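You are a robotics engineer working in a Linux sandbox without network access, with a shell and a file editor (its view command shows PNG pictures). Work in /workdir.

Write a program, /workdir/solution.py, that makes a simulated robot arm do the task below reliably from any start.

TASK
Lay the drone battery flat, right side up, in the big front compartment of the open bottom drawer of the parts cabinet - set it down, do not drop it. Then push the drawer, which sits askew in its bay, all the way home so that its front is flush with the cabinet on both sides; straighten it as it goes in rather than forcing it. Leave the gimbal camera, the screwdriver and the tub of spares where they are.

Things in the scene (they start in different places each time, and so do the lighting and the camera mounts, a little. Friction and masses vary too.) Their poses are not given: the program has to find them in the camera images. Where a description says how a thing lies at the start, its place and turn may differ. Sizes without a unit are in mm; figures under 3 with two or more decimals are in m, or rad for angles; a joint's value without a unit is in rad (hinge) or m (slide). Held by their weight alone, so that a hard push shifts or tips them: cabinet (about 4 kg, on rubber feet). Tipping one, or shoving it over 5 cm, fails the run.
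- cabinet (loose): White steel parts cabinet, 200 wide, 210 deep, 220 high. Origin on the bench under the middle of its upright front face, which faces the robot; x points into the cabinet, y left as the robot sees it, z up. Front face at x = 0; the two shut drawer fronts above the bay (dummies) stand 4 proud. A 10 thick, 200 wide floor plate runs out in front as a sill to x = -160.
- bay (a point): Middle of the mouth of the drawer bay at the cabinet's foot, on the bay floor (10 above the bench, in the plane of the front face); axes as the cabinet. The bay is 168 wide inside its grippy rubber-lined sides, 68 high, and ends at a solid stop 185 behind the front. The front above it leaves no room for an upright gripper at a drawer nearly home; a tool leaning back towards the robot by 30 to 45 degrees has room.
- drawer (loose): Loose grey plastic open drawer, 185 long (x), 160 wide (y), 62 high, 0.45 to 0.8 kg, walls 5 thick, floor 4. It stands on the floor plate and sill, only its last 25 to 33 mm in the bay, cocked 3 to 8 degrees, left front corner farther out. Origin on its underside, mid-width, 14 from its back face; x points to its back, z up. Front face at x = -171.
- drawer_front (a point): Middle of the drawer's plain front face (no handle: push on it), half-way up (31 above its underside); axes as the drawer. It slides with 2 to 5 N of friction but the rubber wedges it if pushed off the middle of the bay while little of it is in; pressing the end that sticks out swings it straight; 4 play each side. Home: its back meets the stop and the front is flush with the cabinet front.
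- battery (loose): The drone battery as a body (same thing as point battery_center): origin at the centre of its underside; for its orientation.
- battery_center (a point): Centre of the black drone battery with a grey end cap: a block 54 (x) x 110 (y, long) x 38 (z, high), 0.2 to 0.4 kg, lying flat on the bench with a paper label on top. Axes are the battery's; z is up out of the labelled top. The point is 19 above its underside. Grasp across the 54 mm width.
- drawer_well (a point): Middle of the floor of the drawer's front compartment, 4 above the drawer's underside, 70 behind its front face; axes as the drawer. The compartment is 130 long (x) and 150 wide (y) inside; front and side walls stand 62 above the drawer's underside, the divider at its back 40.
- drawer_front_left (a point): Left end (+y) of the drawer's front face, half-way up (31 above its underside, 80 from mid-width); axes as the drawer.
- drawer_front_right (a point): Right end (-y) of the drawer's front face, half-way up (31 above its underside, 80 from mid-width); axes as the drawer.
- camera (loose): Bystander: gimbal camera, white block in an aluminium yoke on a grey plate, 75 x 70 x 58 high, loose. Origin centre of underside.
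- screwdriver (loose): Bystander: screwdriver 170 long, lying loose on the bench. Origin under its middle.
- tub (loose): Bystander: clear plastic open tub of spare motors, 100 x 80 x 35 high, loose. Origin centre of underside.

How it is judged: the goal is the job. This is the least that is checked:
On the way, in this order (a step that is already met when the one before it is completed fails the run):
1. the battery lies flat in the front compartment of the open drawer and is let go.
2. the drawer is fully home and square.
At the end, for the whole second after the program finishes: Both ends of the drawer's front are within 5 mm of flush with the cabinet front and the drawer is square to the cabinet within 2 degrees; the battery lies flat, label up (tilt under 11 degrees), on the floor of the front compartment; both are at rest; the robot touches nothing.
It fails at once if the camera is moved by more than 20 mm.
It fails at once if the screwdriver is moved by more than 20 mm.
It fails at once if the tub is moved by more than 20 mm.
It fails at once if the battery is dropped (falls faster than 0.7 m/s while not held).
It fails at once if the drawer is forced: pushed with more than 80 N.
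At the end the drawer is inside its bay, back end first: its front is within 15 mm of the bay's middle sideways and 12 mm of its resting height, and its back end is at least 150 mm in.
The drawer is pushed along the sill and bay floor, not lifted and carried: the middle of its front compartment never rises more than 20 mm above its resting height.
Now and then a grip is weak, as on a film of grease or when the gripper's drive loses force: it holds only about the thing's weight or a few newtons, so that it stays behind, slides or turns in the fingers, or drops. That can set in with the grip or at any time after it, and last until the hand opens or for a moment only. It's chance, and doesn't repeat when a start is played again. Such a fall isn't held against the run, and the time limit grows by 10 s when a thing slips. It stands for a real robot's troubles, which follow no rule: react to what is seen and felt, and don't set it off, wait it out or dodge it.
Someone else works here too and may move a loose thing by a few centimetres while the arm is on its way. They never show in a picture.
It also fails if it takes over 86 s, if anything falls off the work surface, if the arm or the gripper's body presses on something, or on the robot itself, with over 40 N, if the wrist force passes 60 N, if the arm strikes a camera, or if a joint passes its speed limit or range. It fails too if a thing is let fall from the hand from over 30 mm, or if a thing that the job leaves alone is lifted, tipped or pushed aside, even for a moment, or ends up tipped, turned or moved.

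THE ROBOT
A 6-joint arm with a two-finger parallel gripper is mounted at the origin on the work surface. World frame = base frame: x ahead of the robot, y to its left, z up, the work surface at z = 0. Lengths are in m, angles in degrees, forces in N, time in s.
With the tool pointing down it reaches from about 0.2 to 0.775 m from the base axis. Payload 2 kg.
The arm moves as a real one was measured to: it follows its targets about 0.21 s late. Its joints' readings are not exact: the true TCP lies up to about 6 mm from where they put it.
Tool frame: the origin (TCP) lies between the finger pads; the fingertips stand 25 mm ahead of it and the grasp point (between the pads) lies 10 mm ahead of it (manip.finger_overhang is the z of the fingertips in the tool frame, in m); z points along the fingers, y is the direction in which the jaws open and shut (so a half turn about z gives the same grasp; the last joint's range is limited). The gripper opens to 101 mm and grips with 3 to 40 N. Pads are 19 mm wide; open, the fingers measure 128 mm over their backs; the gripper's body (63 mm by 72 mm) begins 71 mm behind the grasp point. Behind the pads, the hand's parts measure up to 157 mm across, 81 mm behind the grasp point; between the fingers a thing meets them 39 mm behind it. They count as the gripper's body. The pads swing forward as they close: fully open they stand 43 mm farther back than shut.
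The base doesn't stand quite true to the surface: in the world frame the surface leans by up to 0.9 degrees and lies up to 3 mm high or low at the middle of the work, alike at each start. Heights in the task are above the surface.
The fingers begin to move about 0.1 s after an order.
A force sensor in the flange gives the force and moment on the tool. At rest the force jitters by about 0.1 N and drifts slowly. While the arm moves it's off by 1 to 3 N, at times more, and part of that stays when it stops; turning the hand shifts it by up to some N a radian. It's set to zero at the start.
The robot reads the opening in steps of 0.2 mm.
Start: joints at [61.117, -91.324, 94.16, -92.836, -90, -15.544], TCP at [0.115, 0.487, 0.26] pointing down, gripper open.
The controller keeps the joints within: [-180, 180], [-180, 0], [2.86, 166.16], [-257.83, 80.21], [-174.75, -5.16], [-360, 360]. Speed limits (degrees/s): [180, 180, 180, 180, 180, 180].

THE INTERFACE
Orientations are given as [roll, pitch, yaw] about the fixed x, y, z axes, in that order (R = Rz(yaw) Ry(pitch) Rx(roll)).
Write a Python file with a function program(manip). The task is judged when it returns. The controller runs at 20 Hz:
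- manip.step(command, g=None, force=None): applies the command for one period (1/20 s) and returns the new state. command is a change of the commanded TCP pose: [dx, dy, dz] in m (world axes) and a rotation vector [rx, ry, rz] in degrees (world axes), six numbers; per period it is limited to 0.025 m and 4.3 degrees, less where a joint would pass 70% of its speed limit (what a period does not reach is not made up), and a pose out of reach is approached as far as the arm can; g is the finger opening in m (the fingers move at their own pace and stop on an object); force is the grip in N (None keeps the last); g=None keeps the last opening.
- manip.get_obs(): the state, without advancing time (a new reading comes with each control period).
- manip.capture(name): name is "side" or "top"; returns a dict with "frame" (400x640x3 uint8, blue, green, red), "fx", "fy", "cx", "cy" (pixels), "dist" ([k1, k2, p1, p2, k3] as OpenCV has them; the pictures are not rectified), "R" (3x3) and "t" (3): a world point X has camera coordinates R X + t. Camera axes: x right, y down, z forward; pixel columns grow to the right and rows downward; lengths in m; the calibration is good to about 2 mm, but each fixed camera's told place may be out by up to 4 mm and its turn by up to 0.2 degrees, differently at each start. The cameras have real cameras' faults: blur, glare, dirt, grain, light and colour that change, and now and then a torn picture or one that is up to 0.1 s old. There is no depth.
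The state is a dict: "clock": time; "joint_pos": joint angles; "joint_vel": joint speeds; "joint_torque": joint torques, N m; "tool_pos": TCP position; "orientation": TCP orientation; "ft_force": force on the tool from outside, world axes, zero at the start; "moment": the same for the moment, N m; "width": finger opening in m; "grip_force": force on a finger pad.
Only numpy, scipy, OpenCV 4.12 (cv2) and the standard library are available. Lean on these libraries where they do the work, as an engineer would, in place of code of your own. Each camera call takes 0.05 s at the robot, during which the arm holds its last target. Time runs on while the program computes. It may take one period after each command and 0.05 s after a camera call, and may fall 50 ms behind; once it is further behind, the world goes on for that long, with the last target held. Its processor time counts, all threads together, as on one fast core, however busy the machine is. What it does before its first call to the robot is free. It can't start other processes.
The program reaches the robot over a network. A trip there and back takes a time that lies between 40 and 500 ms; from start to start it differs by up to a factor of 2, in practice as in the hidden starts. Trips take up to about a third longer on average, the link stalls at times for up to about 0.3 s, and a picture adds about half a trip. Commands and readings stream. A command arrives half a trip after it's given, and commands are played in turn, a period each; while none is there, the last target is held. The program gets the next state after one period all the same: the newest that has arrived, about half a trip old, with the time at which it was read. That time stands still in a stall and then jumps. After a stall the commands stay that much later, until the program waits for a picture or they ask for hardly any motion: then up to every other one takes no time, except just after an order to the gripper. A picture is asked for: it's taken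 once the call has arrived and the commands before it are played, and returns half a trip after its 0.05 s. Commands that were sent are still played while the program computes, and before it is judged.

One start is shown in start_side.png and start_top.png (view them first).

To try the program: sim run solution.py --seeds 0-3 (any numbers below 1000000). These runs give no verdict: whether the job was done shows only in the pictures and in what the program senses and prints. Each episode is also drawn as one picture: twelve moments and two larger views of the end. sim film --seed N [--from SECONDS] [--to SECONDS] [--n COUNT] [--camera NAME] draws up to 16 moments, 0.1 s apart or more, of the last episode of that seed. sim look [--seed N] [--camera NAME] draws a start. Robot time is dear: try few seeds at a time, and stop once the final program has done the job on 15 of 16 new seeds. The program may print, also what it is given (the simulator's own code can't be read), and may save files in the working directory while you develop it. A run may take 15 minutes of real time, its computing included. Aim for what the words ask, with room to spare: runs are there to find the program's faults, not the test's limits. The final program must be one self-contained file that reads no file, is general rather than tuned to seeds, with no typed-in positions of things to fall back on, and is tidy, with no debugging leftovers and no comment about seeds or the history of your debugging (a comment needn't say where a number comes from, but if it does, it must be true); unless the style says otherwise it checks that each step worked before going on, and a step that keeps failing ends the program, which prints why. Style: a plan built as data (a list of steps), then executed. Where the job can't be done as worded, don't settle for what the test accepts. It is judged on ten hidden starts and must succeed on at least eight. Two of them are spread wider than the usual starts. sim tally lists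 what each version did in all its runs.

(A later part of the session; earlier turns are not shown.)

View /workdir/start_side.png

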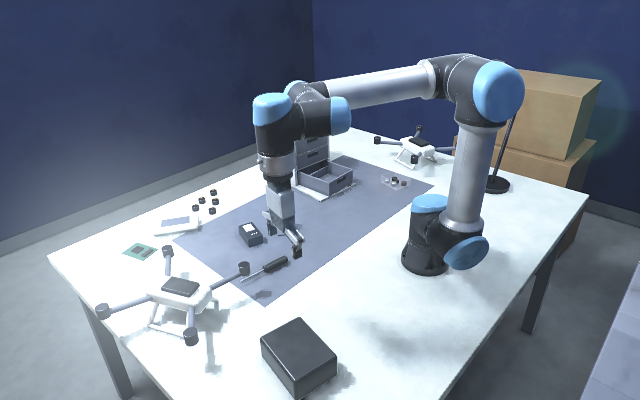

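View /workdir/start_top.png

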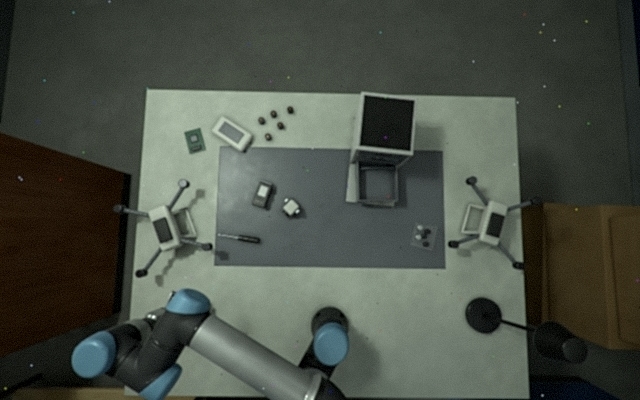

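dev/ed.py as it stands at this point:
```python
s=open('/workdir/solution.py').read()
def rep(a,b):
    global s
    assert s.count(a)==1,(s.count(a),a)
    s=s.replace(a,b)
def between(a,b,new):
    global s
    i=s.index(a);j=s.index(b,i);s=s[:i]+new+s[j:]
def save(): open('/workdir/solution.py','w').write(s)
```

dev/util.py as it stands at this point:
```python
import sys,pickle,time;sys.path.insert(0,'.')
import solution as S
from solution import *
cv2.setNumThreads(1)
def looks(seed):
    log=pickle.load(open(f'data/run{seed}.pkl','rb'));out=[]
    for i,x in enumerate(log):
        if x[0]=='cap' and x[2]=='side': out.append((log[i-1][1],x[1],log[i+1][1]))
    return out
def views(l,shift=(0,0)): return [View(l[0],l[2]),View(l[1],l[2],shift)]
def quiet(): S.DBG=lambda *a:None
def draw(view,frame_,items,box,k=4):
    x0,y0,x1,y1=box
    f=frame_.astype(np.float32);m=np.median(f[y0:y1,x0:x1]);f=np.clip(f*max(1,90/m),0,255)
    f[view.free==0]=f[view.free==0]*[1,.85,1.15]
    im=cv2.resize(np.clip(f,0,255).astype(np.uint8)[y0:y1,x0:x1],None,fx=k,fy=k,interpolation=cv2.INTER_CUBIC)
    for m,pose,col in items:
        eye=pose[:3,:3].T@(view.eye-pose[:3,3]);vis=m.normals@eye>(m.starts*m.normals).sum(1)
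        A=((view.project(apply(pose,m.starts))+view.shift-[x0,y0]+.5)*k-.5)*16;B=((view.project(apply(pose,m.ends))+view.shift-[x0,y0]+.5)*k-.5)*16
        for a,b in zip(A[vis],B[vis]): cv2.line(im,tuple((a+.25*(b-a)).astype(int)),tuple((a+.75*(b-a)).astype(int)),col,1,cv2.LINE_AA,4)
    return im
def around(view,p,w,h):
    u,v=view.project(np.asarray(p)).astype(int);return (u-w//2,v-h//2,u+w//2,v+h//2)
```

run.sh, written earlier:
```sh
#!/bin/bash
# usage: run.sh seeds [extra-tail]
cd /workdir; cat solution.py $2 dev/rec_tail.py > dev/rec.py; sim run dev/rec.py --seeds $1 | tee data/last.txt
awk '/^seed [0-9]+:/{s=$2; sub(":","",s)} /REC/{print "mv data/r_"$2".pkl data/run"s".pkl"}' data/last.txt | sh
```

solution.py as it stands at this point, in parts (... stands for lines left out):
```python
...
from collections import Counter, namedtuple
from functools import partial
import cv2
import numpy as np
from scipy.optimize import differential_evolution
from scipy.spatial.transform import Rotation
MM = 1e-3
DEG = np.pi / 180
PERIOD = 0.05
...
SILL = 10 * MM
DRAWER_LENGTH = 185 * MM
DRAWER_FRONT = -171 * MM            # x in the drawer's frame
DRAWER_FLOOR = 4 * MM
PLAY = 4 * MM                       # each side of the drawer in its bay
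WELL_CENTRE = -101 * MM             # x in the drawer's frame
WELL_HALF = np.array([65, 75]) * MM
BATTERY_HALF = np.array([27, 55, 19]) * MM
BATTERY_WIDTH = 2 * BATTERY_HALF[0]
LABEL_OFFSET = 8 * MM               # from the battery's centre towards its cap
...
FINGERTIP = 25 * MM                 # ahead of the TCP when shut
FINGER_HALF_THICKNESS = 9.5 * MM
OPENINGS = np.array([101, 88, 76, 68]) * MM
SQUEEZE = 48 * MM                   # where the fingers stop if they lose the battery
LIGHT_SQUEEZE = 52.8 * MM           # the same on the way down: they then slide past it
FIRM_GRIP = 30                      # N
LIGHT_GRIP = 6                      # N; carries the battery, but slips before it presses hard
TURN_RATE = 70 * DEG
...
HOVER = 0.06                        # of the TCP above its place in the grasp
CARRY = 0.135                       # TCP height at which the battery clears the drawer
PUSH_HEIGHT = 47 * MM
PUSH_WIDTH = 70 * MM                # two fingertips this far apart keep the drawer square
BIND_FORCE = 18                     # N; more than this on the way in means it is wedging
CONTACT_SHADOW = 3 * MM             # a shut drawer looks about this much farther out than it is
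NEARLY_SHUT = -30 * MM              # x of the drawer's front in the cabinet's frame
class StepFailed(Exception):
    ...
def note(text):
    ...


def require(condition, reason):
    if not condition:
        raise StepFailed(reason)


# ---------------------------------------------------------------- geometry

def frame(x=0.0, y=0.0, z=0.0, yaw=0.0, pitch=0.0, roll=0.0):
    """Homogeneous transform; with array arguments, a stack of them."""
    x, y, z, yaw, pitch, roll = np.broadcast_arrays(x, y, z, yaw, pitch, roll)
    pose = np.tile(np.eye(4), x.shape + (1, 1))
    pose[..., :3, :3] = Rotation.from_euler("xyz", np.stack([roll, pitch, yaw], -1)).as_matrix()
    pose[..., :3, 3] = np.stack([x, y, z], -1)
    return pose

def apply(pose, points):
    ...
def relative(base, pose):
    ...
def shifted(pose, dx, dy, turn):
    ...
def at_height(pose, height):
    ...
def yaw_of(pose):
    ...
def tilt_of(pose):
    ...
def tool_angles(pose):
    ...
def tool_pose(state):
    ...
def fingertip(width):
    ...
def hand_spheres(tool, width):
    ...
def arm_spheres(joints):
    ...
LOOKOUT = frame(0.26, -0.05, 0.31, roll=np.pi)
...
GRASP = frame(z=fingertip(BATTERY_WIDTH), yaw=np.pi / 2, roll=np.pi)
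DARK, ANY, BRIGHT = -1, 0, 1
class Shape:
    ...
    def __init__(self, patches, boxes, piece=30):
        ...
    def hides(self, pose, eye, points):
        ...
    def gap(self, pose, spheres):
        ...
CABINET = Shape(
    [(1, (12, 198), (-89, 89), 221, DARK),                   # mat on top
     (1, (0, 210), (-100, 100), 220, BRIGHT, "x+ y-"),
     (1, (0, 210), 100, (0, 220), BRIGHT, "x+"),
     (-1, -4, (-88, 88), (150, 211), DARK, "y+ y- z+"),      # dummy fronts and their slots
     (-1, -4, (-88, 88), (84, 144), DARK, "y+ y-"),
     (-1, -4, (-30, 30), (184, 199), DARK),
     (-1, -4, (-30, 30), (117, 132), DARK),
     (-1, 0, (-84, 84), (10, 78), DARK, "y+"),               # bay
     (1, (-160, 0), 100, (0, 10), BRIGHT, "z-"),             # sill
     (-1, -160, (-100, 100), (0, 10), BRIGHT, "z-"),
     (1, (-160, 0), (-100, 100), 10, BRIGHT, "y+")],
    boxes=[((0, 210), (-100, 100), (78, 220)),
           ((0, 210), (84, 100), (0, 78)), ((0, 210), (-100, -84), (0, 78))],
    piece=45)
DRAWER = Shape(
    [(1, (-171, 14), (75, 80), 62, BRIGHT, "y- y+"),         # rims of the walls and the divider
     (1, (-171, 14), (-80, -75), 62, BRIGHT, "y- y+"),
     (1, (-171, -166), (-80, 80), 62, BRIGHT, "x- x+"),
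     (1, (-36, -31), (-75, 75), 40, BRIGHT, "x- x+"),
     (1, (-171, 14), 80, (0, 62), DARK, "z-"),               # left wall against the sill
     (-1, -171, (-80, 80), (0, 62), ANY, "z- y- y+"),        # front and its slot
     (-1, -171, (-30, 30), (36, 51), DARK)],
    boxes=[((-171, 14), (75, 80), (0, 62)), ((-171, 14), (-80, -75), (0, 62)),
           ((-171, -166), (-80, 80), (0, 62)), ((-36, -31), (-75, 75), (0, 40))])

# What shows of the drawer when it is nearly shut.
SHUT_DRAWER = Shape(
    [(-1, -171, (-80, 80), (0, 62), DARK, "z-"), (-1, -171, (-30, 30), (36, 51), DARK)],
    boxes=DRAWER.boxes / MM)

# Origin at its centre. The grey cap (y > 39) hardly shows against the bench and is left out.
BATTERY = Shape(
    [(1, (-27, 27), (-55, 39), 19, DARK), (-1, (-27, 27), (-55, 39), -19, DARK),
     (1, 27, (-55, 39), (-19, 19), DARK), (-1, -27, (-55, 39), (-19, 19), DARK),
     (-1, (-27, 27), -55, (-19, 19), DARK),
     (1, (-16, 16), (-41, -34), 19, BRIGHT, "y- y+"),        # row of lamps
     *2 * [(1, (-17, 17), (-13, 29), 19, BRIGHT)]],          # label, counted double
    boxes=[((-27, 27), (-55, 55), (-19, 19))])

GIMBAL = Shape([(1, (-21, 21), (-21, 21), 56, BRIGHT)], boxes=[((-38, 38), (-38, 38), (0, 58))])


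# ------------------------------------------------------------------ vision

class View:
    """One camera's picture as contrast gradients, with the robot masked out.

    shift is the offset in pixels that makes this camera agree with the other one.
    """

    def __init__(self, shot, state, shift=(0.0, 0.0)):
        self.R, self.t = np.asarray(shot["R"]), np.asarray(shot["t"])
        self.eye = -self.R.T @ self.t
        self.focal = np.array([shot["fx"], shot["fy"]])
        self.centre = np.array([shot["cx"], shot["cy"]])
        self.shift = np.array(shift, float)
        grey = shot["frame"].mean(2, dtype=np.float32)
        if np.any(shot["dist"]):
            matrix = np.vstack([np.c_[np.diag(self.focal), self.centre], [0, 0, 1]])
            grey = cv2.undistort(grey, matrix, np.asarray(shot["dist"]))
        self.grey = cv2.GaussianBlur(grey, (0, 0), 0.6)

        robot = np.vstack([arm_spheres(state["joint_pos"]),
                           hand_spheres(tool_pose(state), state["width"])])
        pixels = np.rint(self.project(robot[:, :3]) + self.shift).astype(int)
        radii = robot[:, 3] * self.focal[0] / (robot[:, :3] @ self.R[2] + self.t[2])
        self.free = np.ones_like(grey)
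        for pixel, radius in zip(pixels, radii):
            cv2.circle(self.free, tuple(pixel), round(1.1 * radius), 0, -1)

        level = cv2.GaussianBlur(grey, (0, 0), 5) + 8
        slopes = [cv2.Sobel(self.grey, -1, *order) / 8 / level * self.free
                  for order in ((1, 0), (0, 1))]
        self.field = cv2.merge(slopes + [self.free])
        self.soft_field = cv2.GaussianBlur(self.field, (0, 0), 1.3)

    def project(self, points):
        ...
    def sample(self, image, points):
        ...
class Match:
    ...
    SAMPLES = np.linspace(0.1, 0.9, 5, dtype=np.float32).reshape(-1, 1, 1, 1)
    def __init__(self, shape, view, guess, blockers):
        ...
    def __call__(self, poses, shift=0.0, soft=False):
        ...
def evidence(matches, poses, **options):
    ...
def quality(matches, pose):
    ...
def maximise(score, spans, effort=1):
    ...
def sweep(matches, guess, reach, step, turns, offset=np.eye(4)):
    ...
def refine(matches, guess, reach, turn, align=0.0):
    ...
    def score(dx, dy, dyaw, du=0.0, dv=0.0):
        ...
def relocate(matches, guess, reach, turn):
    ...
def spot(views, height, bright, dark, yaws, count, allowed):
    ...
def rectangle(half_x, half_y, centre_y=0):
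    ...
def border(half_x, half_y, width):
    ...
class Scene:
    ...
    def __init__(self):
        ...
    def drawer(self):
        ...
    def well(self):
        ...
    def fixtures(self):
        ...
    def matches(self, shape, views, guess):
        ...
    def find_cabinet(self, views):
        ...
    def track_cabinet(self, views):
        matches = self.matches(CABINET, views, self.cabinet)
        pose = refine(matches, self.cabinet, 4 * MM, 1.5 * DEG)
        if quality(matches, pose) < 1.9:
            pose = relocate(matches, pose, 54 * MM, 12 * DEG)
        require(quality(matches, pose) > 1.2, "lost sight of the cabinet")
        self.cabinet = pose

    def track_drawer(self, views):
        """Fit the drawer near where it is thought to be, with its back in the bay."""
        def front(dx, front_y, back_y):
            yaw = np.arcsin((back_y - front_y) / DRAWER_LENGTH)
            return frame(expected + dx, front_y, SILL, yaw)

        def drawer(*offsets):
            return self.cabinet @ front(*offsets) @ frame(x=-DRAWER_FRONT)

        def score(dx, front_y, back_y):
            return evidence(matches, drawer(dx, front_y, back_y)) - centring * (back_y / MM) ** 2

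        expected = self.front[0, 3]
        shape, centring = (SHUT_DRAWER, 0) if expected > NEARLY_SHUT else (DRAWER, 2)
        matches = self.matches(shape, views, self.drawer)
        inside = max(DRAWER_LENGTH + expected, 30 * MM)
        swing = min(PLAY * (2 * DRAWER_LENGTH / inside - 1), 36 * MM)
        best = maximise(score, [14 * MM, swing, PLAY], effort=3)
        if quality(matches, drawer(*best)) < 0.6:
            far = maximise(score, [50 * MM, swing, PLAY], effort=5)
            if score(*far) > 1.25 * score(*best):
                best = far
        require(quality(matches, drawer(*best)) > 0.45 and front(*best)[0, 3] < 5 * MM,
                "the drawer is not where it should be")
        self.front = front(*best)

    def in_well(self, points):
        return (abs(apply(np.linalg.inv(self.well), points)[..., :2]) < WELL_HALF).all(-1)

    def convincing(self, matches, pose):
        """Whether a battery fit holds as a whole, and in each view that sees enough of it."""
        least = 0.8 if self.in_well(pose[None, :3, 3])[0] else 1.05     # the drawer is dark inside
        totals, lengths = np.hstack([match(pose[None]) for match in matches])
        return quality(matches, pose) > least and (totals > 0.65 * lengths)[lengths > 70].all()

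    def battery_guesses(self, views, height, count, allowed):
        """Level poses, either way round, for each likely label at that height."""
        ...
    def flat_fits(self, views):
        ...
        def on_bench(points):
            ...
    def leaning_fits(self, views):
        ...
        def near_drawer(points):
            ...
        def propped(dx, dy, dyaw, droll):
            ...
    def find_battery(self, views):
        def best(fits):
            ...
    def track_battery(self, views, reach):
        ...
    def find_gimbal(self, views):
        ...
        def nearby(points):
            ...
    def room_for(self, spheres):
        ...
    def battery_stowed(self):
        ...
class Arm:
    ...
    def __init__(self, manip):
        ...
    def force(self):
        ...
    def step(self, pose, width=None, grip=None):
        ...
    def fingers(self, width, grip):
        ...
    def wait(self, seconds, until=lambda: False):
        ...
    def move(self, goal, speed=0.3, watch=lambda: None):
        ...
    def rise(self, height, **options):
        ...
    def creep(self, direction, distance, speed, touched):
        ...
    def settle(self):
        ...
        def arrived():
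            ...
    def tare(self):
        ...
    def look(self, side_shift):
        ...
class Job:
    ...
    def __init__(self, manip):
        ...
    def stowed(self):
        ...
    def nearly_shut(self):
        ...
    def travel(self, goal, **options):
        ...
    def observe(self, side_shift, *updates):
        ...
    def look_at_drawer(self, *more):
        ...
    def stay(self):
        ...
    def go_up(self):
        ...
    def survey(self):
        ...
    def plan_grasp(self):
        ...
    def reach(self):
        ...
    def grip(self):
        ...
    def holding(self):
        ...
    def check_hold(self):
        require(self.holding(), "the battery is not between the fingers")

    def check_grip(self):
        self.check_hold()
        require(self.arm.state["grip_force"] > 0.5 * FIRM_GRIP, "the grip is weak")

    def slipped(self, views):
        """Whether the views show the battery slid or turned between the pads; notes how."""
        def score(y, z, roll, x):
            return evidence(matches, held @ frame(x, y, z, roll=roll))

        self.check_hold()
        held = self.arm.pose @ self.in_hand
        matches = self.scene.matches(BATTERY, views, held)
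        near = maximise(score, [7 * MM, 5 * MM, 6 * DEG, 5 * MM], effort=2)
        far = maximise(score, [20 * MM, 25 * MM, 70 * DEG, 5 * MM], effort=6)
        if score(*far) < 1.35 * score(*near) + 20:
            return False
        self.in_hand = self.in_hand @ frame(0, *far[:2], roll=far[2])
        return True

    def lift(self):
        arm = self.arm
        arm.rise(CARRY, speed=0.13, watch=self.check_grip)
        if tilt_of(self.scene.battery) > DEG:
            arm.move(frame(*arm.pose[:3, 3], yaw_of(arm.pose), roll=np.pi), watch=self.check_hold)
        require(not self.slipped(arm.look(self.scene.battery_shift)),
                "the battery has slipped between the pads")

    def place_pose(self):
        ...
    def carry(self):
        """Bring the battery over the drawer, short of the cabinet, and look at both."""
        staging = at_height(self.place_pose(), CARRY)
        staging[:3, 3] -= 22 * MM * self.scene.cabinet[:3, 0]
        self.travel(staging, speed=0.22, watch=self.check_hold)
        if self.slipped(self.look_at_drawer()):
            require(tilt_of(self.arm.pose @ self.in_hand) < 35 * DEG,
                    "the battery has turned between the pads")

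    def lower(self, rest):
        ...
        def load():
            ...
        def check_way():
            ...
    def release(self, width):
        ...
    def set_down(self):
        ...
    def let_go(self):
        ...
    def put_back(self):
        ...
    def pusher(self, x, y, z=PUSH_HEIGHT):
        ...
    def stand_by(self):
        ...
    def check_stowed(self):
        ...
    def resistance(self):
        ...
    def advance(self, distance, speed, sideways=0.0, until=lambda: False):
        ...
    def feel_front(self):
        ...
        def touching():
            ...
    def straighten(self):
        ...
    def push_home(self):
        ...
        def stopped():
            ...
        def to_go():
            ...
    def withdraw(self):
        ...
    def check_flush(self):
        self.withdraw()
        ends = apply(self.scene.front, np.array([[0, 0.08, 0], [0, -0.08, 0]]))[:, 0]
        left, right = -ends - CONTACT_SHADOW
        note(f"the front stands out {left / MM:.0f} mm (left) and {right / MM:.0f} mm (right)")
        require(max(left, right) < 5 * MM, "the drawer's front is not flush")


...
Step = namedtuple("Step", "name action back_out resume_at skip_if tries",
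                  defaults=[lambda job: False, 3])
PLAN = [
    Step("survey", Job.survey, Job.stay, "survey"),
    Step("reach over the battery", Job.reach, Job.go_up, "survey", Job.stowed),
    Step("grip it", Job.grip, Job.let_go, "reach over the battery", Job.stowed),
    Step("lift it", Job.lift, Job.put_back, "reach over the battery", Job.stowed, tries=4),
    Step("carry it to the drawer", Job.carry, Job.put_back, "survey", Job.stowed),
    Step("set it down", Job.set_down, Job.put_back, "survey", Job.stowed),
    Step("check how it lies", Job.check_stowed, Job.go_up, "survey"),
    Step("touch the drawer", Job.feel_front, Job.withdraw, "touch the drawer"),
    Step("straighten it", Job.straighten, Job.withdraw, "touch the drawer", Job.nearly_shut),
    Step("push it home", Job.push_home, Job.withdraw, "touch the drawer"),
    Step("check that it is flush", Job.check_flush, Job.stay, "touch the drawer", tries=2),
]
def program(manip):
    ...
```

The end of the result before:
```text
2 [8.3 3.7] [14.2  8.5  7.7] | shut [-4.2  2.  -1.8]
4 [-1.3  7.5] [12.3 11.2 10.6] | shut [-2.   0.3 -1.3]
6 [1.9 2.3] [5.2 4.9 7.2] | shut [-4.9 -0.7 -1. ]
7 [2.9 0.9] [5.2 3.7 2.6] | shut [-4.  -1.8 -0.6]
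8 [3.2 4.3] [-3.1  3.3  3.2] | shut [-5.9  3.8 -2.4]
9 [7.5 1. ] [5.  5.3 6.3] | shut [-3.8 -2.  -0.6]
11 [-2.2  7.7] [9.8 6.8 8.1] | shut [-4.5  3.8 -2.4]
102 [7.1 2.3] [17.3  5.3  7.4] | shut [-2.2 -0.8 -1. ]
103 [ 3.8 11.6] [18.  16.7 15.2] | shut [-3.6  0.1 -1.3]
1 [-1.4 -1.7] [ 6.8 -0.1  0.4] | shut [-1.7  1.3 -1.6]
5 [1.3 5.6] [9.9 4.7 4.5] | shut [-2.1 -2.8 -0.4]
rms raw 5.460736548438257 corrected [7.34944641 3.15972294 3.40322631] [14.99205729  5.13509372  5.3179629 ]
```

```bash
cd /workdir/dev; python3 - <<'E'
from ed import *
between("    def track_drawer(","    def in_well(",'''    def track_drawer(self, views):
        """Fit the drawer near where it is thought to be, with its back in the bay.

        When nearly shut it is taken as square, as the bay then holds it, and only the side view
        counts: from above, a shadow on the sill looks like its front.
        """
        def front(dx, front_y, back_y):
            yaw = 0.0 if shut else np.arcsin((back_y - front_y) / DRAWER_LENGTH)
            return frame(expected + dx, front_y, SILL, yaw)

        def drawer(*offsets):
            return self.cabinet @ front(*offsets) @ frame(x=-DRAWER_FRONT)

        def score(dx, front_y, back_y):
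            return evidence(matches, drawer(dx, front_y, back_y)) - 2 * (back_y / MM) ** 2

        expected = self.front[0, 3]
        shut = expected > NEARLY_SHUT
        shape, views = (SHUT_DRAWER, views[-1:]) if shut else (DRAWER, views)
        matches = self.matches(shape, views, self.drawer)
        inside = max(DRAWER_LENGTH + expected, 30 * MM)
        swing = min(PLAY * (2 * DRAWER_LENGTH / inside - 1), 36 * MM)
        best = maximise(score, [14 * MM, swing, PLAY], effort=3)
        if quality(matches, drawer(*best)) < 0.6:
            far = maximise(score, [50 * MM, swing, PLAY], effort=5)
            if score(*far) > 1.25 * score(*best):
                best = far
        require(quality(matches, drawer(*best)) > 0.45 and front(*best)[0, 3] < 5 * MM,
                "the drawer is not where it should be")
        self.front = front(*best)

''')
between("    def slipped(","    def lift(",'''    def sight_hold(self, views):
        """Whether the held battery has slipped, and where it is seen relative to in_hand."""
        def score(y, z, roll, x):
            return evidence(matches, held @ frame(x, y, z, roll=roll))

        def score_level(y, z, roll, x):
            """The pads fix all but its place along its length."""
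            strain = (x / (3 * MM)) ** 2 + (z / (3 * MM)) ** 2 + (roll / (3 * DEG)) ** 2
            return score(y, z, roll, x) - 3 * strain

        self.check_hold()
        held = self.arm.pose @ self.in_hand
        matches = self.scene.matches(BATTERY, views, held)
        level = maximise(score_level, [16 * MM, 7 * MM, 6 * DEG, 7 * MM], effort=3)
        askew = maximise(score, [20 * MM, 25 * MM, 70 * DEG, 5 * MM], effort=6)
        if score(*askew) > 1.35 * score(*level) + 20:
            return True, frame(0, *askew[:2], roll=askew[2])
        return False, frame(y=0.7 * level[0])     # one view is only worth part of a correction

''')
rep('''        require(not self.slipped(arm.look(self.scene.battery_shift)),
                "the battery has slipped between the pads")
''','''        slipped, _ = self.sight_hold(arm.look(self.scene.battery_shift))
        require(not slipped, "the battery has slipped between the pads")
''')
rep('''        if self.slipped(self.look_at_drawer()):
            require(tilt_of(self.arm.pose @ self.in_hand) < 35 * DEG,
                    "the battery has turned between the pads")
''','''        _, offset = self.sight_hold(self.look_at_drawer())
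        require(tilt_of(offset) < 35 * DEG, "the battery has turned between the pads")
        self.in_hand = self.in_hand @ offset
''')
between("        ends = apply(self.scene.front","\n\n\n# ---------------------------------------------------------------",'''        gap = -self.scene.front[0, 3] - CONTACT_SHADOW
        note(f"the front stands out {round(gap / MM)} mm")
        require(gap < 4 * MM, "the drawer's front is not flush")''')
rep("# What shows of the drawer when it is nearly shut.","# What the side camera sees of the drawer when it is nearly shut.")
save()
E
cd ..; cat > dev/t10.py <<'E'
from util import *
class M:
    def __init__(s,o): s.o=o
    def get_obs(s): return s.o
R=[]
for seed in [2,4,6,7,8,9,11,102,103,1,5]:
    L=looks(seed);k=max(i for i,l in enumerate(L) if l[2]['grip_force']>15 and abs(l[2]['width']-.054)<.003)
    j=Job(M(L[k][2]));s=j.scene;vs=views(L[0]);s.find_cabinet(vs);s.track_drawer(vs)
    vs=views(L[k],s.cabinet_shift);s.track_cabinet(vs);s.track_drawer(vs)
    j.in_hand=max((np.linalg.inv(g) for g in(GRASP,GRASP@frame(yaw=np.pi))),key=lambda p:(j.arm.pose@p)[0,0])
    sl,off=j.sight_hold(vs);w0=s.well
    vs=views(L[k+1],s.cabinet_shift);s.track_cabinet(vs);s.track_drawer(vs);s.battery=s.well;s.track_battery(vs,.024)
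    t=relative(w0,s.battery)[1,3]*1e3;R.append(t-off[1,3]*1e3)
    vs=views(L[-1],s.cabinet_shift);s.track_cabinet(vs);s.front=frame(0,0,SILL);s.track_drawer(vs)
    print(seed,sl,round(t,1),round(off[1,3]*1e3,1),'shut',np.round(s.front[:2,3]*1e3,1))
print(np.round(R,1))
E
OMP_NUM_THREADS=1 python3 dev/t10.py; awk 'length>100{print FILENAME": "FNR}' solution.py; tail -60 solution.py | head -20
```

```text
2 False 3.7 5.9 shut [-3.7  2.4]
4 False 7.5 8.7 shut [-1.5 -3.2]
6 False 2.3 3.4 shut [-4.6 -0.3]
7 False 0.9 2.7 shut [-4.3 -2.2]
8 False 4.3 3.2 shut [-5.5  2.9]
9 False 1.0 3.7 shut [-3.3 -3.1]
11 False 7.7 5.4 shut [-4.6  3.8]
102 False 2.3 6.9 shut [-2.4 -0.3]
103 False 11.6 11.2 shut [-3.2 -1.3]
1 False -1.7 0.5 shut [-1.4  0.7]
5 False 5.6 5.2 shut [-1.4 -3.9]
[-2.2 -1.2 -1.1 -1.8  1.1 -2.7  2.3 -4.6  0.4 -2.2  0.3]
        if self.home is not None:
            scene.front[0, 3] = np.clip(x - self.home, scene.front[0, 3], 0)
        arm.move(self.pusher(x - 25 * MM, y), speed=0.05)
        arm.move(self.pusher(min(x - 40 * MM, -0.12), y, CARRY))
        arm.move(LOOKOUT)
        self.look_at_drawer()

    def check_flush(self):
        self.withdraw()
        gap = -self.scene.front[0, 3] - CONTACT_SHADOW
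        note(f"the front stands out {round(gap / MM)} mm")
        require(gap < 4 * MM, "the drawer's front is not flush")


# -------------------------------------------------------------------- plan

Step = namedtuple("Step", "name action back_out resume_at skip_if tries",
                  defaults=[lambda job: False, 3])

PLAN = [
```

```bash
cd /workdir; md5sum solution.py; sim run solution.py --seeds 200-203 | grep -v "survey$\|carry it\|set it down$\|check how\|straighten it$\|touch the drawer$\|push it home$"
```

```bash
cd /workdir; sim run solution.py --seeds 204-207 | grep -v "survey$\|carry it\|set it down$\|check how\|straighten it$\|touch the drawer$\|push it home$"
```

```text
8b0571d1a7e28543f136c072a38270fb  solution.py
seed 200: ran (48.93 s, 1.88 s of it while the program computed)
  peaks (forces smoothed over 0.04 s; joint_speed as a share of its limit): {'wrist_N': 22.86, 'joint_speed': 0.52}
  printed:
      3.0 s: reach over the battery
      7.2 s: grip it
     10.2 s: lift it
             the battery lies (0, -5) mm from the middle of the compartment
     43.2 s: check that it is flush
             the front stands out 0 mm
    Done: the battery lies in the drawer and the drawer is home.
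seed 201: ran (46.39 s, 1.93 s of it while the program computed)
  peaks (forces smoothed over 0.04 s; joint_speed as a share of its limit): {'wrist_N': 23.17, 'joint_speed': 0.63}
  printed:
      2.9 s: reach over the battery
      6.3 s: grip it
      9.1 s: lift it
             the battery lies (3, -1) mm from the middle of the compartment
     40.8 s: check that it is flush
             the front stands out 1 mm
    Done: the battery lies in the drawer and the drawer is home.
seed 202: ran (51.34 s, 1.93 s of it while the program computed)
  peaks (forces smoothed over 0.04 s; joint_speed as a share of its limit): {'wrist_N': 25.01, 'joint_speed': 0.53}
  printed:
      2.9 s: reach over the battery
      6.7 s: grip it
      9.5 s: lift it
             the battery lies (5, -7) mm from the middle of the compartment
     46.0 s: check that it is flush
             the front stands out 0 mm
    Done: the battery lies in the drawer and the drawer is home.
seed 203: ran (14.58 s, 2.33 s of it while the program computed)
  peaks (forces smoothed over 0.04 s; joint_speed as a share of its limit): {'wrist_N': 1.28, 'joint_speed': 0.52}; upsets: ['battery was moved 23 mm at 5.5 s']
  printed:
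      2.9 s: reach over the battery
             failed: there is no room for the fingers round the battery
     10.3 s: reach over the battery
             failed: there is no room for the fingers round the battery
     12.5 s: reach over the battery
             failed: there is no room for the fingers round the battery
    Giving up: 'reach over the battery' failed 3 times; there is no room for the fingers round the battery.
seed 200 drawn, picture: /workdir/pics/film_41_200.png
seed 201 drawn, picture: /workdir/pics/film_41_201.png
seed 202 drawn, picture: /workdir/pics/film_41_202.png
seed 203 drawn, picture: /workdir/pics/film_41_203.png
4 run
```

```text
seed 204: ran (46.27 s, 1.82 s of it while the program computed)
  peaks (forces smoothed over 0.04 s; joint_speed as a share of its limit): {'wrist_N': 23.02, 'joint_speed': 0.52}
  printed:
      2.8 s: reach over the battery
      6.4 s: grip it
      9.1 s: lift it
             the battery lies (4, -2) mm from the middle of the compartment
     40.9 s: check that it is flush
             the front stands out 0 mm
    Done: the battery lies in the drawer and the drawer is home.
seed 205: ran (67.11 s, 3.08 s of it while the program computed)
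  peaks (forces smoothed over 0.04 s; joint_speed as a share of its limit): {'wrist_N': 35.58, 'joint_speed': 0.52}; upsets: ['battery was moved 21 mm at 5.0 s']
  printed:
      3.0 s: reach over the battery
      8.2 s: grip it
     10.9 s: lift it
             the battery lies (6, -1) mm from the middle of the compartment
     44.7 s: check that it is flush
             failed: the drawer is not where it should be
     59.7 s: check that it is flush
             failed: the drawer is not where it should be
    Giving up: 'check that it is flush' failed 2 times; the drawer is not where it should be.
seed 206: ran (53.64 s, 1.94 s of it while the program computed)
  peaks (forces smoothed over 0.04 s; joint_speed as a share of its limit): {'wrist_N': 30.01, 'joint_speed': 0.55}; upsets: ['battery was moved 22 mm at 5.6 s']
  printed:
      3.0 s: reach over the battery
      9.1 s: grip it
     12.1 s: lift it
             the battery lies (3, 1) mm from the middle of the compartment
     48.1 s: check that it is flush
             the front stands out 0 mm
    Done: the battery lies in the drawer and the drawer is home.
seed 207: ran (47.73 s, 2.06 s of it while the program computed)
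  peaks (forces smoothed over 0.04 s; joint_speed as a share of its limit): {'wrist_N': 21.39, 'joint_speed': 0.52}; upsets: ['battery was moved 16 mm at 4.8 s']
  printed:
      2.8 s: reach over the battery
      8.0 s: grip it
     10.7 s: lift it
             the battery lies (0, -3) mm from the middle of the compartment
     42.5 s: check that it is flush
             the front stands out -2 mm
    Done: the battery lies in the drawer and the drawer is home.
seed 204 drawn, picture: /workdir/pics/film_45_204.png
seed 205 drawn, picture: /workdir/pics/film_45_205.png
seed 206 drawn, picture: /workdir/pics/film_45_206.png
seed 207 drawn, picture: /workdir/pics/film_45_207.png
4 run
```

```bash
cd /workdir; dev/run.sh 203 >/dev/null; dev/run.sh 205 | grep -v " s: "; cat > dev/t11.py <<'E'
from util import *
L=looks(203);s=Scene();l=L[-1];vs=views(l);s.find_cabinet(vs);s.track_drawer(vs);s.find_battery(vs);s.find_gimbal(vs)
print(np.round(s.cabinet[:2,3],3),np.round(s.battery[:2,3],3),yaw_of(s.battery)/DEG,None if s.gimbal is None else (np.round(relative(s.battery,s.gimbal)[:2,3]*1e3),yaw_of(relative(s.battery,s.gimbal))/DEG))
for w in OPENINGS:
    h=hand_spheres(s.battery@GRASP,w);print(w,[round(1e3*sh.gap(p,h)) for sh,p in s.fixtures+([(GIMBAL,s.gimbal)] if s.gimbal is not None else [])])
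a=np.hstack([draw(v,l[j]['frame'],[(Match(BATTERY,v,s.battery,[]),s.battery,(0,255,0))]+([(Match(GIMBAL,v,None,[]),s.gimbal,(255,0,255))] if s.gimbal is not None else []),around(v,s.battery[:3,3],110,80),8) for j,v in enumerate(vs)])
L=looks(205);s=Scene();vs=views(L[0]);s.find_cabinet(vs);l=L[-1];vs=views(l,s.cabinet_shift);s.track_cabinet(vs);s.front=frame(0,0,SILL);m=Match(SHUT_DRAWER,vs[1],s.drawer,s.fixtures)
print(s.cabinet[:2,3],[(x,np.round(m((s.drawer@frame(x*MM))[None])[:,0])) for x in range(-12,9,3)])
b=np.hstack([draw(v,l[j]['frame'],[(Match(SHUT_DRAWER,v,s.drawer,[]),s.drawer,(0,255,0))],around(v,s.cabinet[:3,3]+[0,0,.05],110,80),8) for j,v in enumerate(vs)])
cv2.imwrite('pics/a.png',np.vstack([a,b]))
E
python3 dev/t11.py
```

View /workdir/pics/a.png

```text
seed 205: ran (64.28 s, 3.02 s of it while the program computed)
  peaks (forces smoothed over 0.04 s; joint_speed as a share of its limit): {'wrist_N': 35.38, 'joint_speed': 0.52}; upsets: ['battery was moved 21 mm at 5.0 s']
  printed:
             the battery lies (6, -1) mm from the middle of the compartment
             failed: the drawer is not where it should be
             failed: the drawer is not where it should be
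    Giving up: 'check that it is flush' failed 2 times; the drawer is not where it should be.
    REC 61095
seed 205 drawn, picture: /workdir/pics/film_47_205.png
1 run
[ 0.683 -0.099] [0.546 0.375] -22.442264472276158 (array([-81., -11.]), np.float64(72.36062017336032))
0.101 [348, 361, -7]
0.088 [352, 361, -10]
0.076 [355, 361, -11]
0.068 [358, 361, -11]
[ 0.66185919 -0.1264271 ] [(-12, array([20., 62.])), (-9, array([26., 62.])), (-6, array([30., 62.])), (-3, array([32., 62.])), (0, array([29., 62.])), (3, array([24., 62.])), (6, array([15., 62.]))]
```

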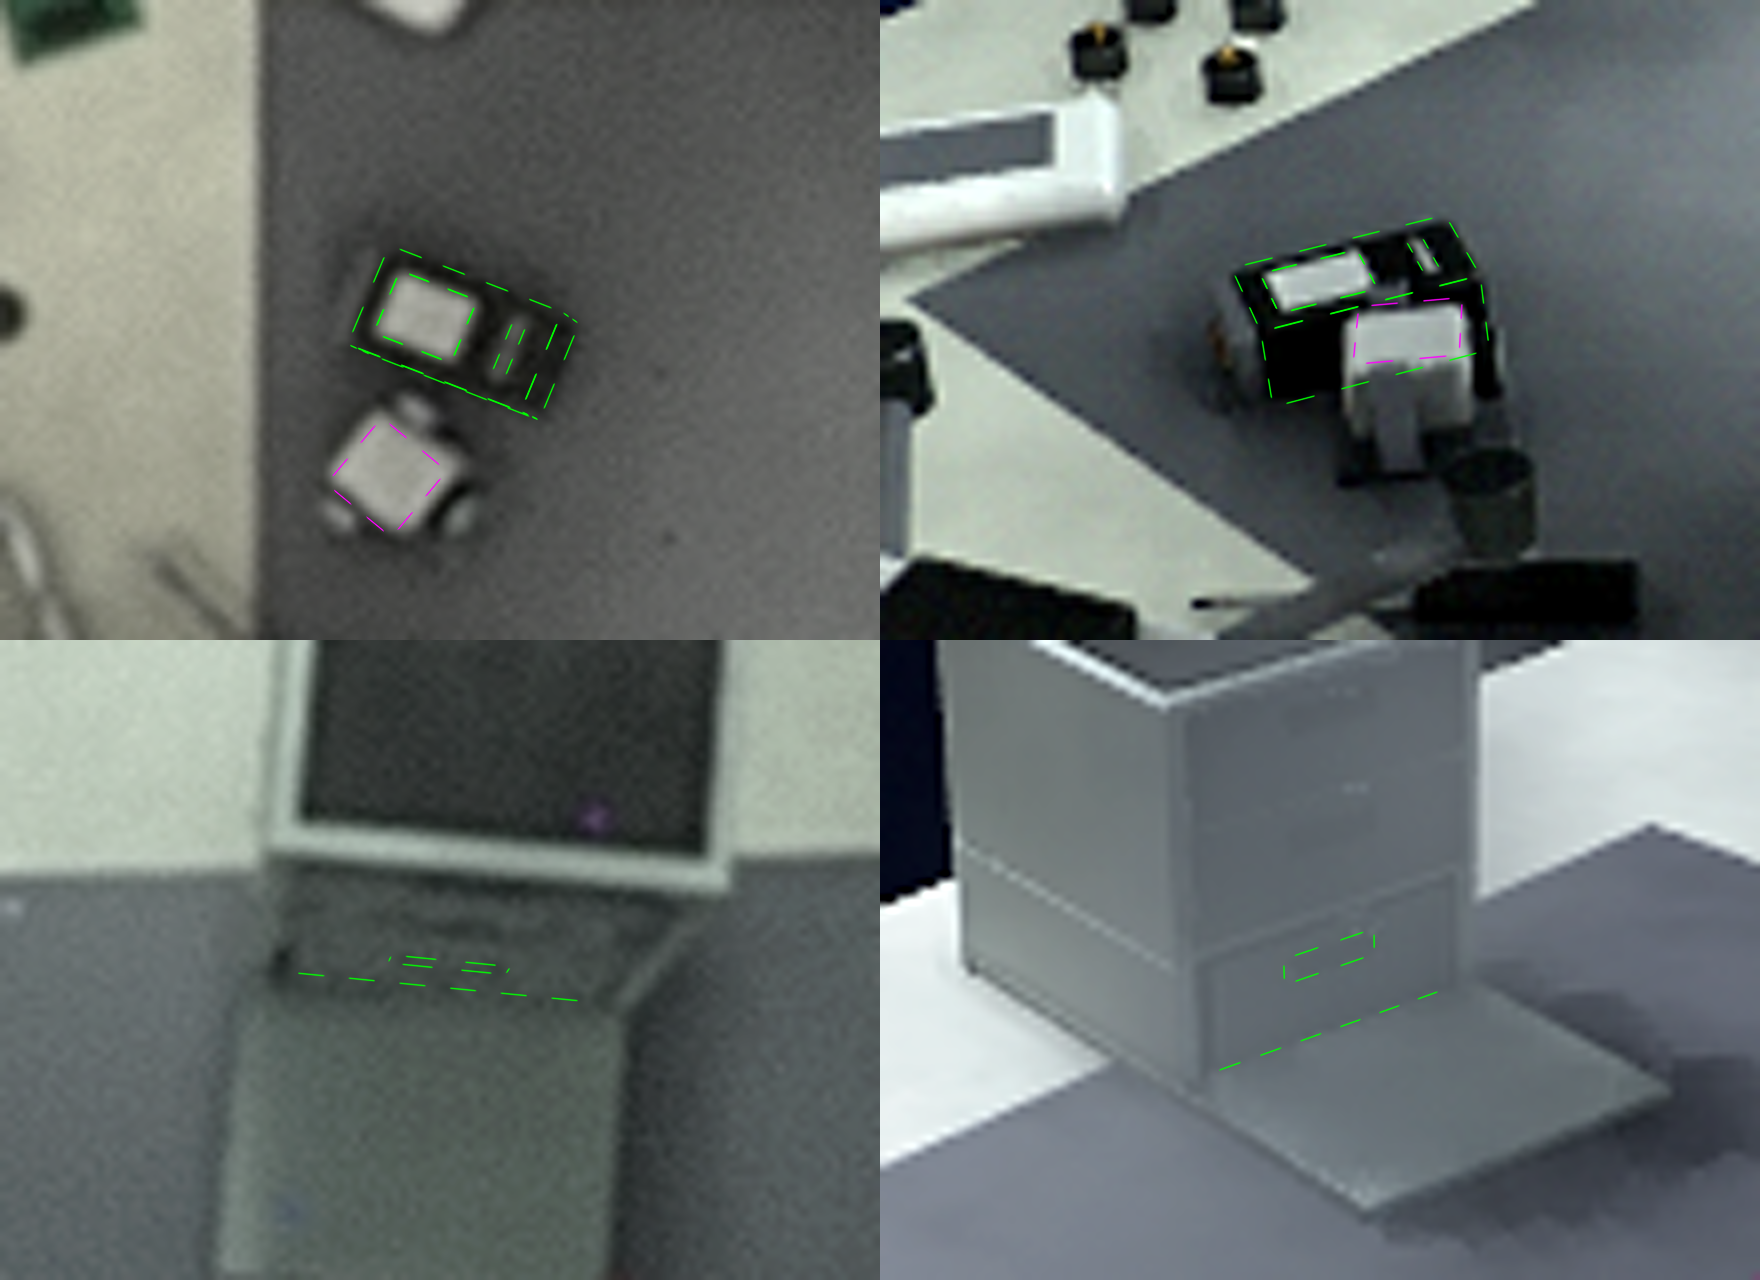

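```bash
cd /workdir; cat > dev/t12.py <<'E'
from util import *
import glob,re
def q(ms,p): return '/'.join('%.2f'%quality([m],p) for m in ms)
G=[]
for seed in [2,4,6,7,8,9,11,102,103,1,5,205]:
    L=looks(seed);s=Scene();vs=views(L[0]);s.find_cabinet(vs);s.track_drawer(vs)
    r=['cab',q(s.matches(CABINET,vs,s.cabinet),s.cabinet),'drw',q(s.matches(DRAWER,vs,s.drawer),s.drawer)]
    f=sorted(((evidence(m,p),quality(m,p),p) for m,p in s.flat_fits(vs)),key=lambda x:-x[0])
    false=max(x[1] for x in f if np.linalg.norm((x[2]-f[0][2])[:3,3])>.04)
    s.find_battery(vs);r+=['bat',q(s.matches(BATTERY,vs,s.battery),s.battery),'flip %.2f false %.2f'%(f[1][0]/f[0][0],false)]
    s.find_gimbal(vs)
    if s.gimbal is not None:
        r+=['gim %.2f'%quality([Match(GIMBAL,v,None,[]) for v in vs],s.gimbal)]
    else: r+=['gim  -- ']
    vs=views(L[1],s.battery_shift);s.track_battery(vs,.066);r+=['hov %.2f'%quality(s.matches(BATTERY,vs,s.battery),s.battery)]
    k=max(i for i,l in enumerate(L) if l[2]['grip_force']>15 and abs(l[2]['width']-.054)<.003)
    vs=views(L[k],s.cabinet_shift);s.track_cabinet(vs);s.track_drawer(vs);r+=['drw %.2f'%quality(s.matches(DRAWER,vs,s.drawer),s.drawer)]
    m=s.matches(BATTERY,vs,s.well)
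    vs=views(L[k+1],s.cabinet_shift);s.track_cabinet(vs);s.track_drawer(vs);s.battery=s.well;s.track_battery(vs,.024)
    r+=['%.2f'%quality(s.matches(DRAWER,vs,s.drawer),s.drawer),'stow',q(s.matches(BATTERY,vs,s.battery),s.battery)]
    vs=views(L[-1],s.cabinet_shift);s.track_cabinet(vs);s.front=frame(0,0,SILL)
    try:s.track_drawer(vs)
    except StepFailed: r+=['FAIL']
    r+=['shut %.2f %.1f'%(quality(s.matches(SHUT_DRAWER,vs[1:],s.drawer),s.drawer),s.front[0,3]*1e3)]
    print('%3d'%seed,*r)
E
export OMP_NUM_THREADS=1; python3 dev/t12.py; cd dev; python3 - <<'E'
from ed import *
rep("""        level = cv2.GaussianBlur(grey, (0, 0), 5) + 8
""","""        veil = cv2.blur(cv2.erode(self.grey, np.ones((31, 31))), (31, 31))      # from glare
        level = cv2.GaussianBlur(grey, (0, 0), 5) - 0.75 * veil + 12
""")
rep("GIMBAL = Shape([(1, (-21, 21), (-21, 21), 56, BRIGHT)], boxes=[((-38, 38), (-38, 38), (0, 58))])",
'''# The white block, with room for the yoke or the lens on every side.
GIMBAL = Shape(
    [(1, (-23, 23), (-23, 23), 56, BRIGHT)],
    boxes=[((-25, 25), (-25, 25), (0, 58)),
           ((-38, 38), (-14, 14), (0, 58)), ((-14, 14), (-38, 38), (0, 58))])''')
save()
E
cd ..; echo; python3 dev/t12.py; cat > dev/t13.py <<'E'
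from util import *
A=[]
for seed in [2,6,7,8,103,203,205,102]:
    L=looks(seed);s=Scene();vs=views(L[0]);s.find_cabinet(vs);s.track_drawer(vs);s.find_battery(vs);s.find_gimbal(vs)
    if s.gimbal is None: continue
    X,Y=np.meshgrid(np.arange(.06,-.06,-.0004),np.arange(.06,-.06,-.0004),indexing='ij')
    w=vs[0].sample(vs[0].grey,apply(s.gimbal,np.stack([X,Y,0*X+.056],-1)));a=cv2.cvtColor(cv2.normalize(w,None,0,255,cv2.NORM_MINMAX).astype(np.uint8),8);a[::25,::25]=(0,255,255)
    for b in GIMBAL.boxes: cv2.rectangle(a,tuple((150-b[1::-1,0]/.0004).astype(int)),tuple((150-b[1::-1,1]/.0004).astype(int)),(0,0,255))
    A.append(a)
cv2.imwrite('pics/a.png',np.hstack(A))
E
python3 dev/t13.py
```

View /workdir/pics/a.png

```text
  2 cab 2.36/2.40 drw 0.91/1.15 bat 1.60/1.76 flip 0.86 false 0.75 gim 2.28 hov 1.74 drw 1.08 1.01 stow 1.79/1.36 shut 1.91 -3.7
  4 cab 2.18/2.40 drw 0.62/1.24 bat 1.89/1.84 flip 0.76 false 0.72 gim  --  hov 1.89 drw 1.16 0.73 stow 1.76/1.67 shut 1.80 -1.5
  6 cab 2.10/2.54 drw 0.43/1.10 bat 1.71/2.19 flip 0.80 false 0.43 gim 2.38 hov 2.27 drw 0.98 0.91 stow 1.83/1.39 shut 1.77 -4.6
  7 cab 2.02/2.29 drw 0.76/1.26 bat 1.77/1.56 flip 0.79 false 0.63 gim 1.81 hov 1.57 drw 1.05 0.94 stow 1.68/1.42 shut 1.48 -4.3
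  8 cab 2.60/2.17 drw 0.74/1.10 bat 1.89/1.71 flip 0.72 false 0.76 gim  --  hov 1.74 drw 0.85 0.94 stow 1.24/1.32 shut 1.75 -5.5
  9 cab 2.17/2.32 drw 0.63/1.01 bat 1.80/1.86 flip 0.74 false 0.29 gim 2.05 hov 1.86 drw 0.91 0.76 stow 1.61/1.70 shut 1.63 -3.3
 11 cab 2.08/2.07 drw 0.42/1.24 bat 1.54/1.73 flip 0.74 false 0.57 gim 1.98 hov 1.76 drw 0.86 0.69 stow 0.94/1.61 shut 1.78 -4.6
102 cab 1.69/1.68 drw 0.34/1.25 bat 1.71/1.92 flip 0.83 false 0.49 gim 2.06 hov 1.69 drw 0.86 0.75 stow 1.33/0.79 shut 1.54 -2.4
103 cab 2.33/2.50 drw 0.62/1.05 bat 1.57/1.84 flip 0.78 false 0.56 gim 1.86 hov 1.84 drw 0.81 0.65 stow 1.72/1.47 shut 1.57 -3.2
  1 cab 2.58/2.40 drw 0.69/1.11 bat 1.84/1.98 flip 0.86 false 0.62 gim  --  hov 1.92 drw 0.86 0.84 stow 1.50/1.73 shut 1.59 -1.4
  5 cab 2.52/2.29 drw 0.72/1.16 bat 1.46/1.72 flip 0.78 false 0.29 gim  --  hov 1.70 drw 1.04 0.90 stow 1.66/1.46 shut 1.77 -1.4
205 cab 1.82/1.53 drw 0.64/0.61 bat 1.92/1.74 flip 0.87 false 0.43 gim  --  hov 1.66 drw 0.56 0.68 stow 1.29/0.75 FAIL shut 0.37 0.0

  2 cab 2.38/2.50 drw 0.99/1.21 bat 1.62/1.99 flip 0.85 false 0.80 gim 2.32 hov 1.99 drw 1.10 1.02 stow 1.78/1.38 shut 2.05 -4.0
  4 cab 2.25/2.43 drw 0.64/1.31 bat 2.00/1.86 flip 0.77 false 0.80 gim  --  hov 1.90 drw 1.17 0.75 stow 1.77/1.76 shut 1.90 -1.4
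  6 cab 2.11/2.54 drw 0.46/1.12 bat 1.81/2.18 flip 0.80 false 0.45 gim 2.32 hov 2.21 drw 0.96 0.88 stow 1.83/1.33 shut 1.80 -5.2
  7 cab 2.08/2.44 drw 0.83/1.42 bat 1.93/1.70 flip 0.79 false 0.73 gim 1.98 hov 1.70 drw 1.16 1.02 stow 1.68/1.49 shut 1.68 -4.0
  8 cab 2.52/2.48 drw 0.64/1.13 bat 1.85/1.80 flip 0.72 false 0.81 gim  --  hov 1.82 drw 0.90 0.94 stow 1.22/1.37 shut 1.95 -5.2
  9 cab 2.39/2.45 drw 0.82/1.08 bat 2.09/1.90 flip 0.75 false 0.32 gim 2.30 hov 1.92 drw 1.00 0.84 stow 1.71/1.75 shut 1.73 -3.5
 11 cab 2.49/2.40 drw 0.63/1.42 bat 1.91/1.90 flip 0.74 false 0.68 gim 2.43 hov 1.87 drw 1.00 0.90 stow 1.07/1.71 shut 1.99 -3.9
102 cab 1.91/1.94 drw 0.42/1.44 bat 1.86/2.09 flip 0.83 false 0.56 gim 2.34 hov 2.01 drw 1.00 0.88 stow 1.45/0.87 shut 1.79 -2.3
103 cab 2.43/2.69 drw 0.65/1.19 bat 1.76/1.90 flip 0.79 false 0.66 gim 2.16 hov 1.90 drw 0.85 0.68 stow 1.81/1.37 shut 1.74 -3.0
  1 cab 2.64/2.55 drw 0.76/1.25 bat 2.00/2.20 flip 0.87 false 0.69 gim  --  hov 2.10 drw 0.92 0.88 stow 1.52/1.81 shut 1.75 -1.4
  5 cab 2.67/2.47 drw 0.90/1.29 bat 1.63/1.84 flip 0.78 false 0.34 gim  --  hov 1.83 drw 1.14 0.99 stow 1.76/1.55 shut 1.96 -1.4
205 cab 2.01/1.76 drw 0.78/0.84 bat 2.13/1.96 flip 0.87 false 0.51 gim  --  hov 1.88 drw 0.72 0.83 stow 1.44/0.91 shut 0.73 -3.3
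```

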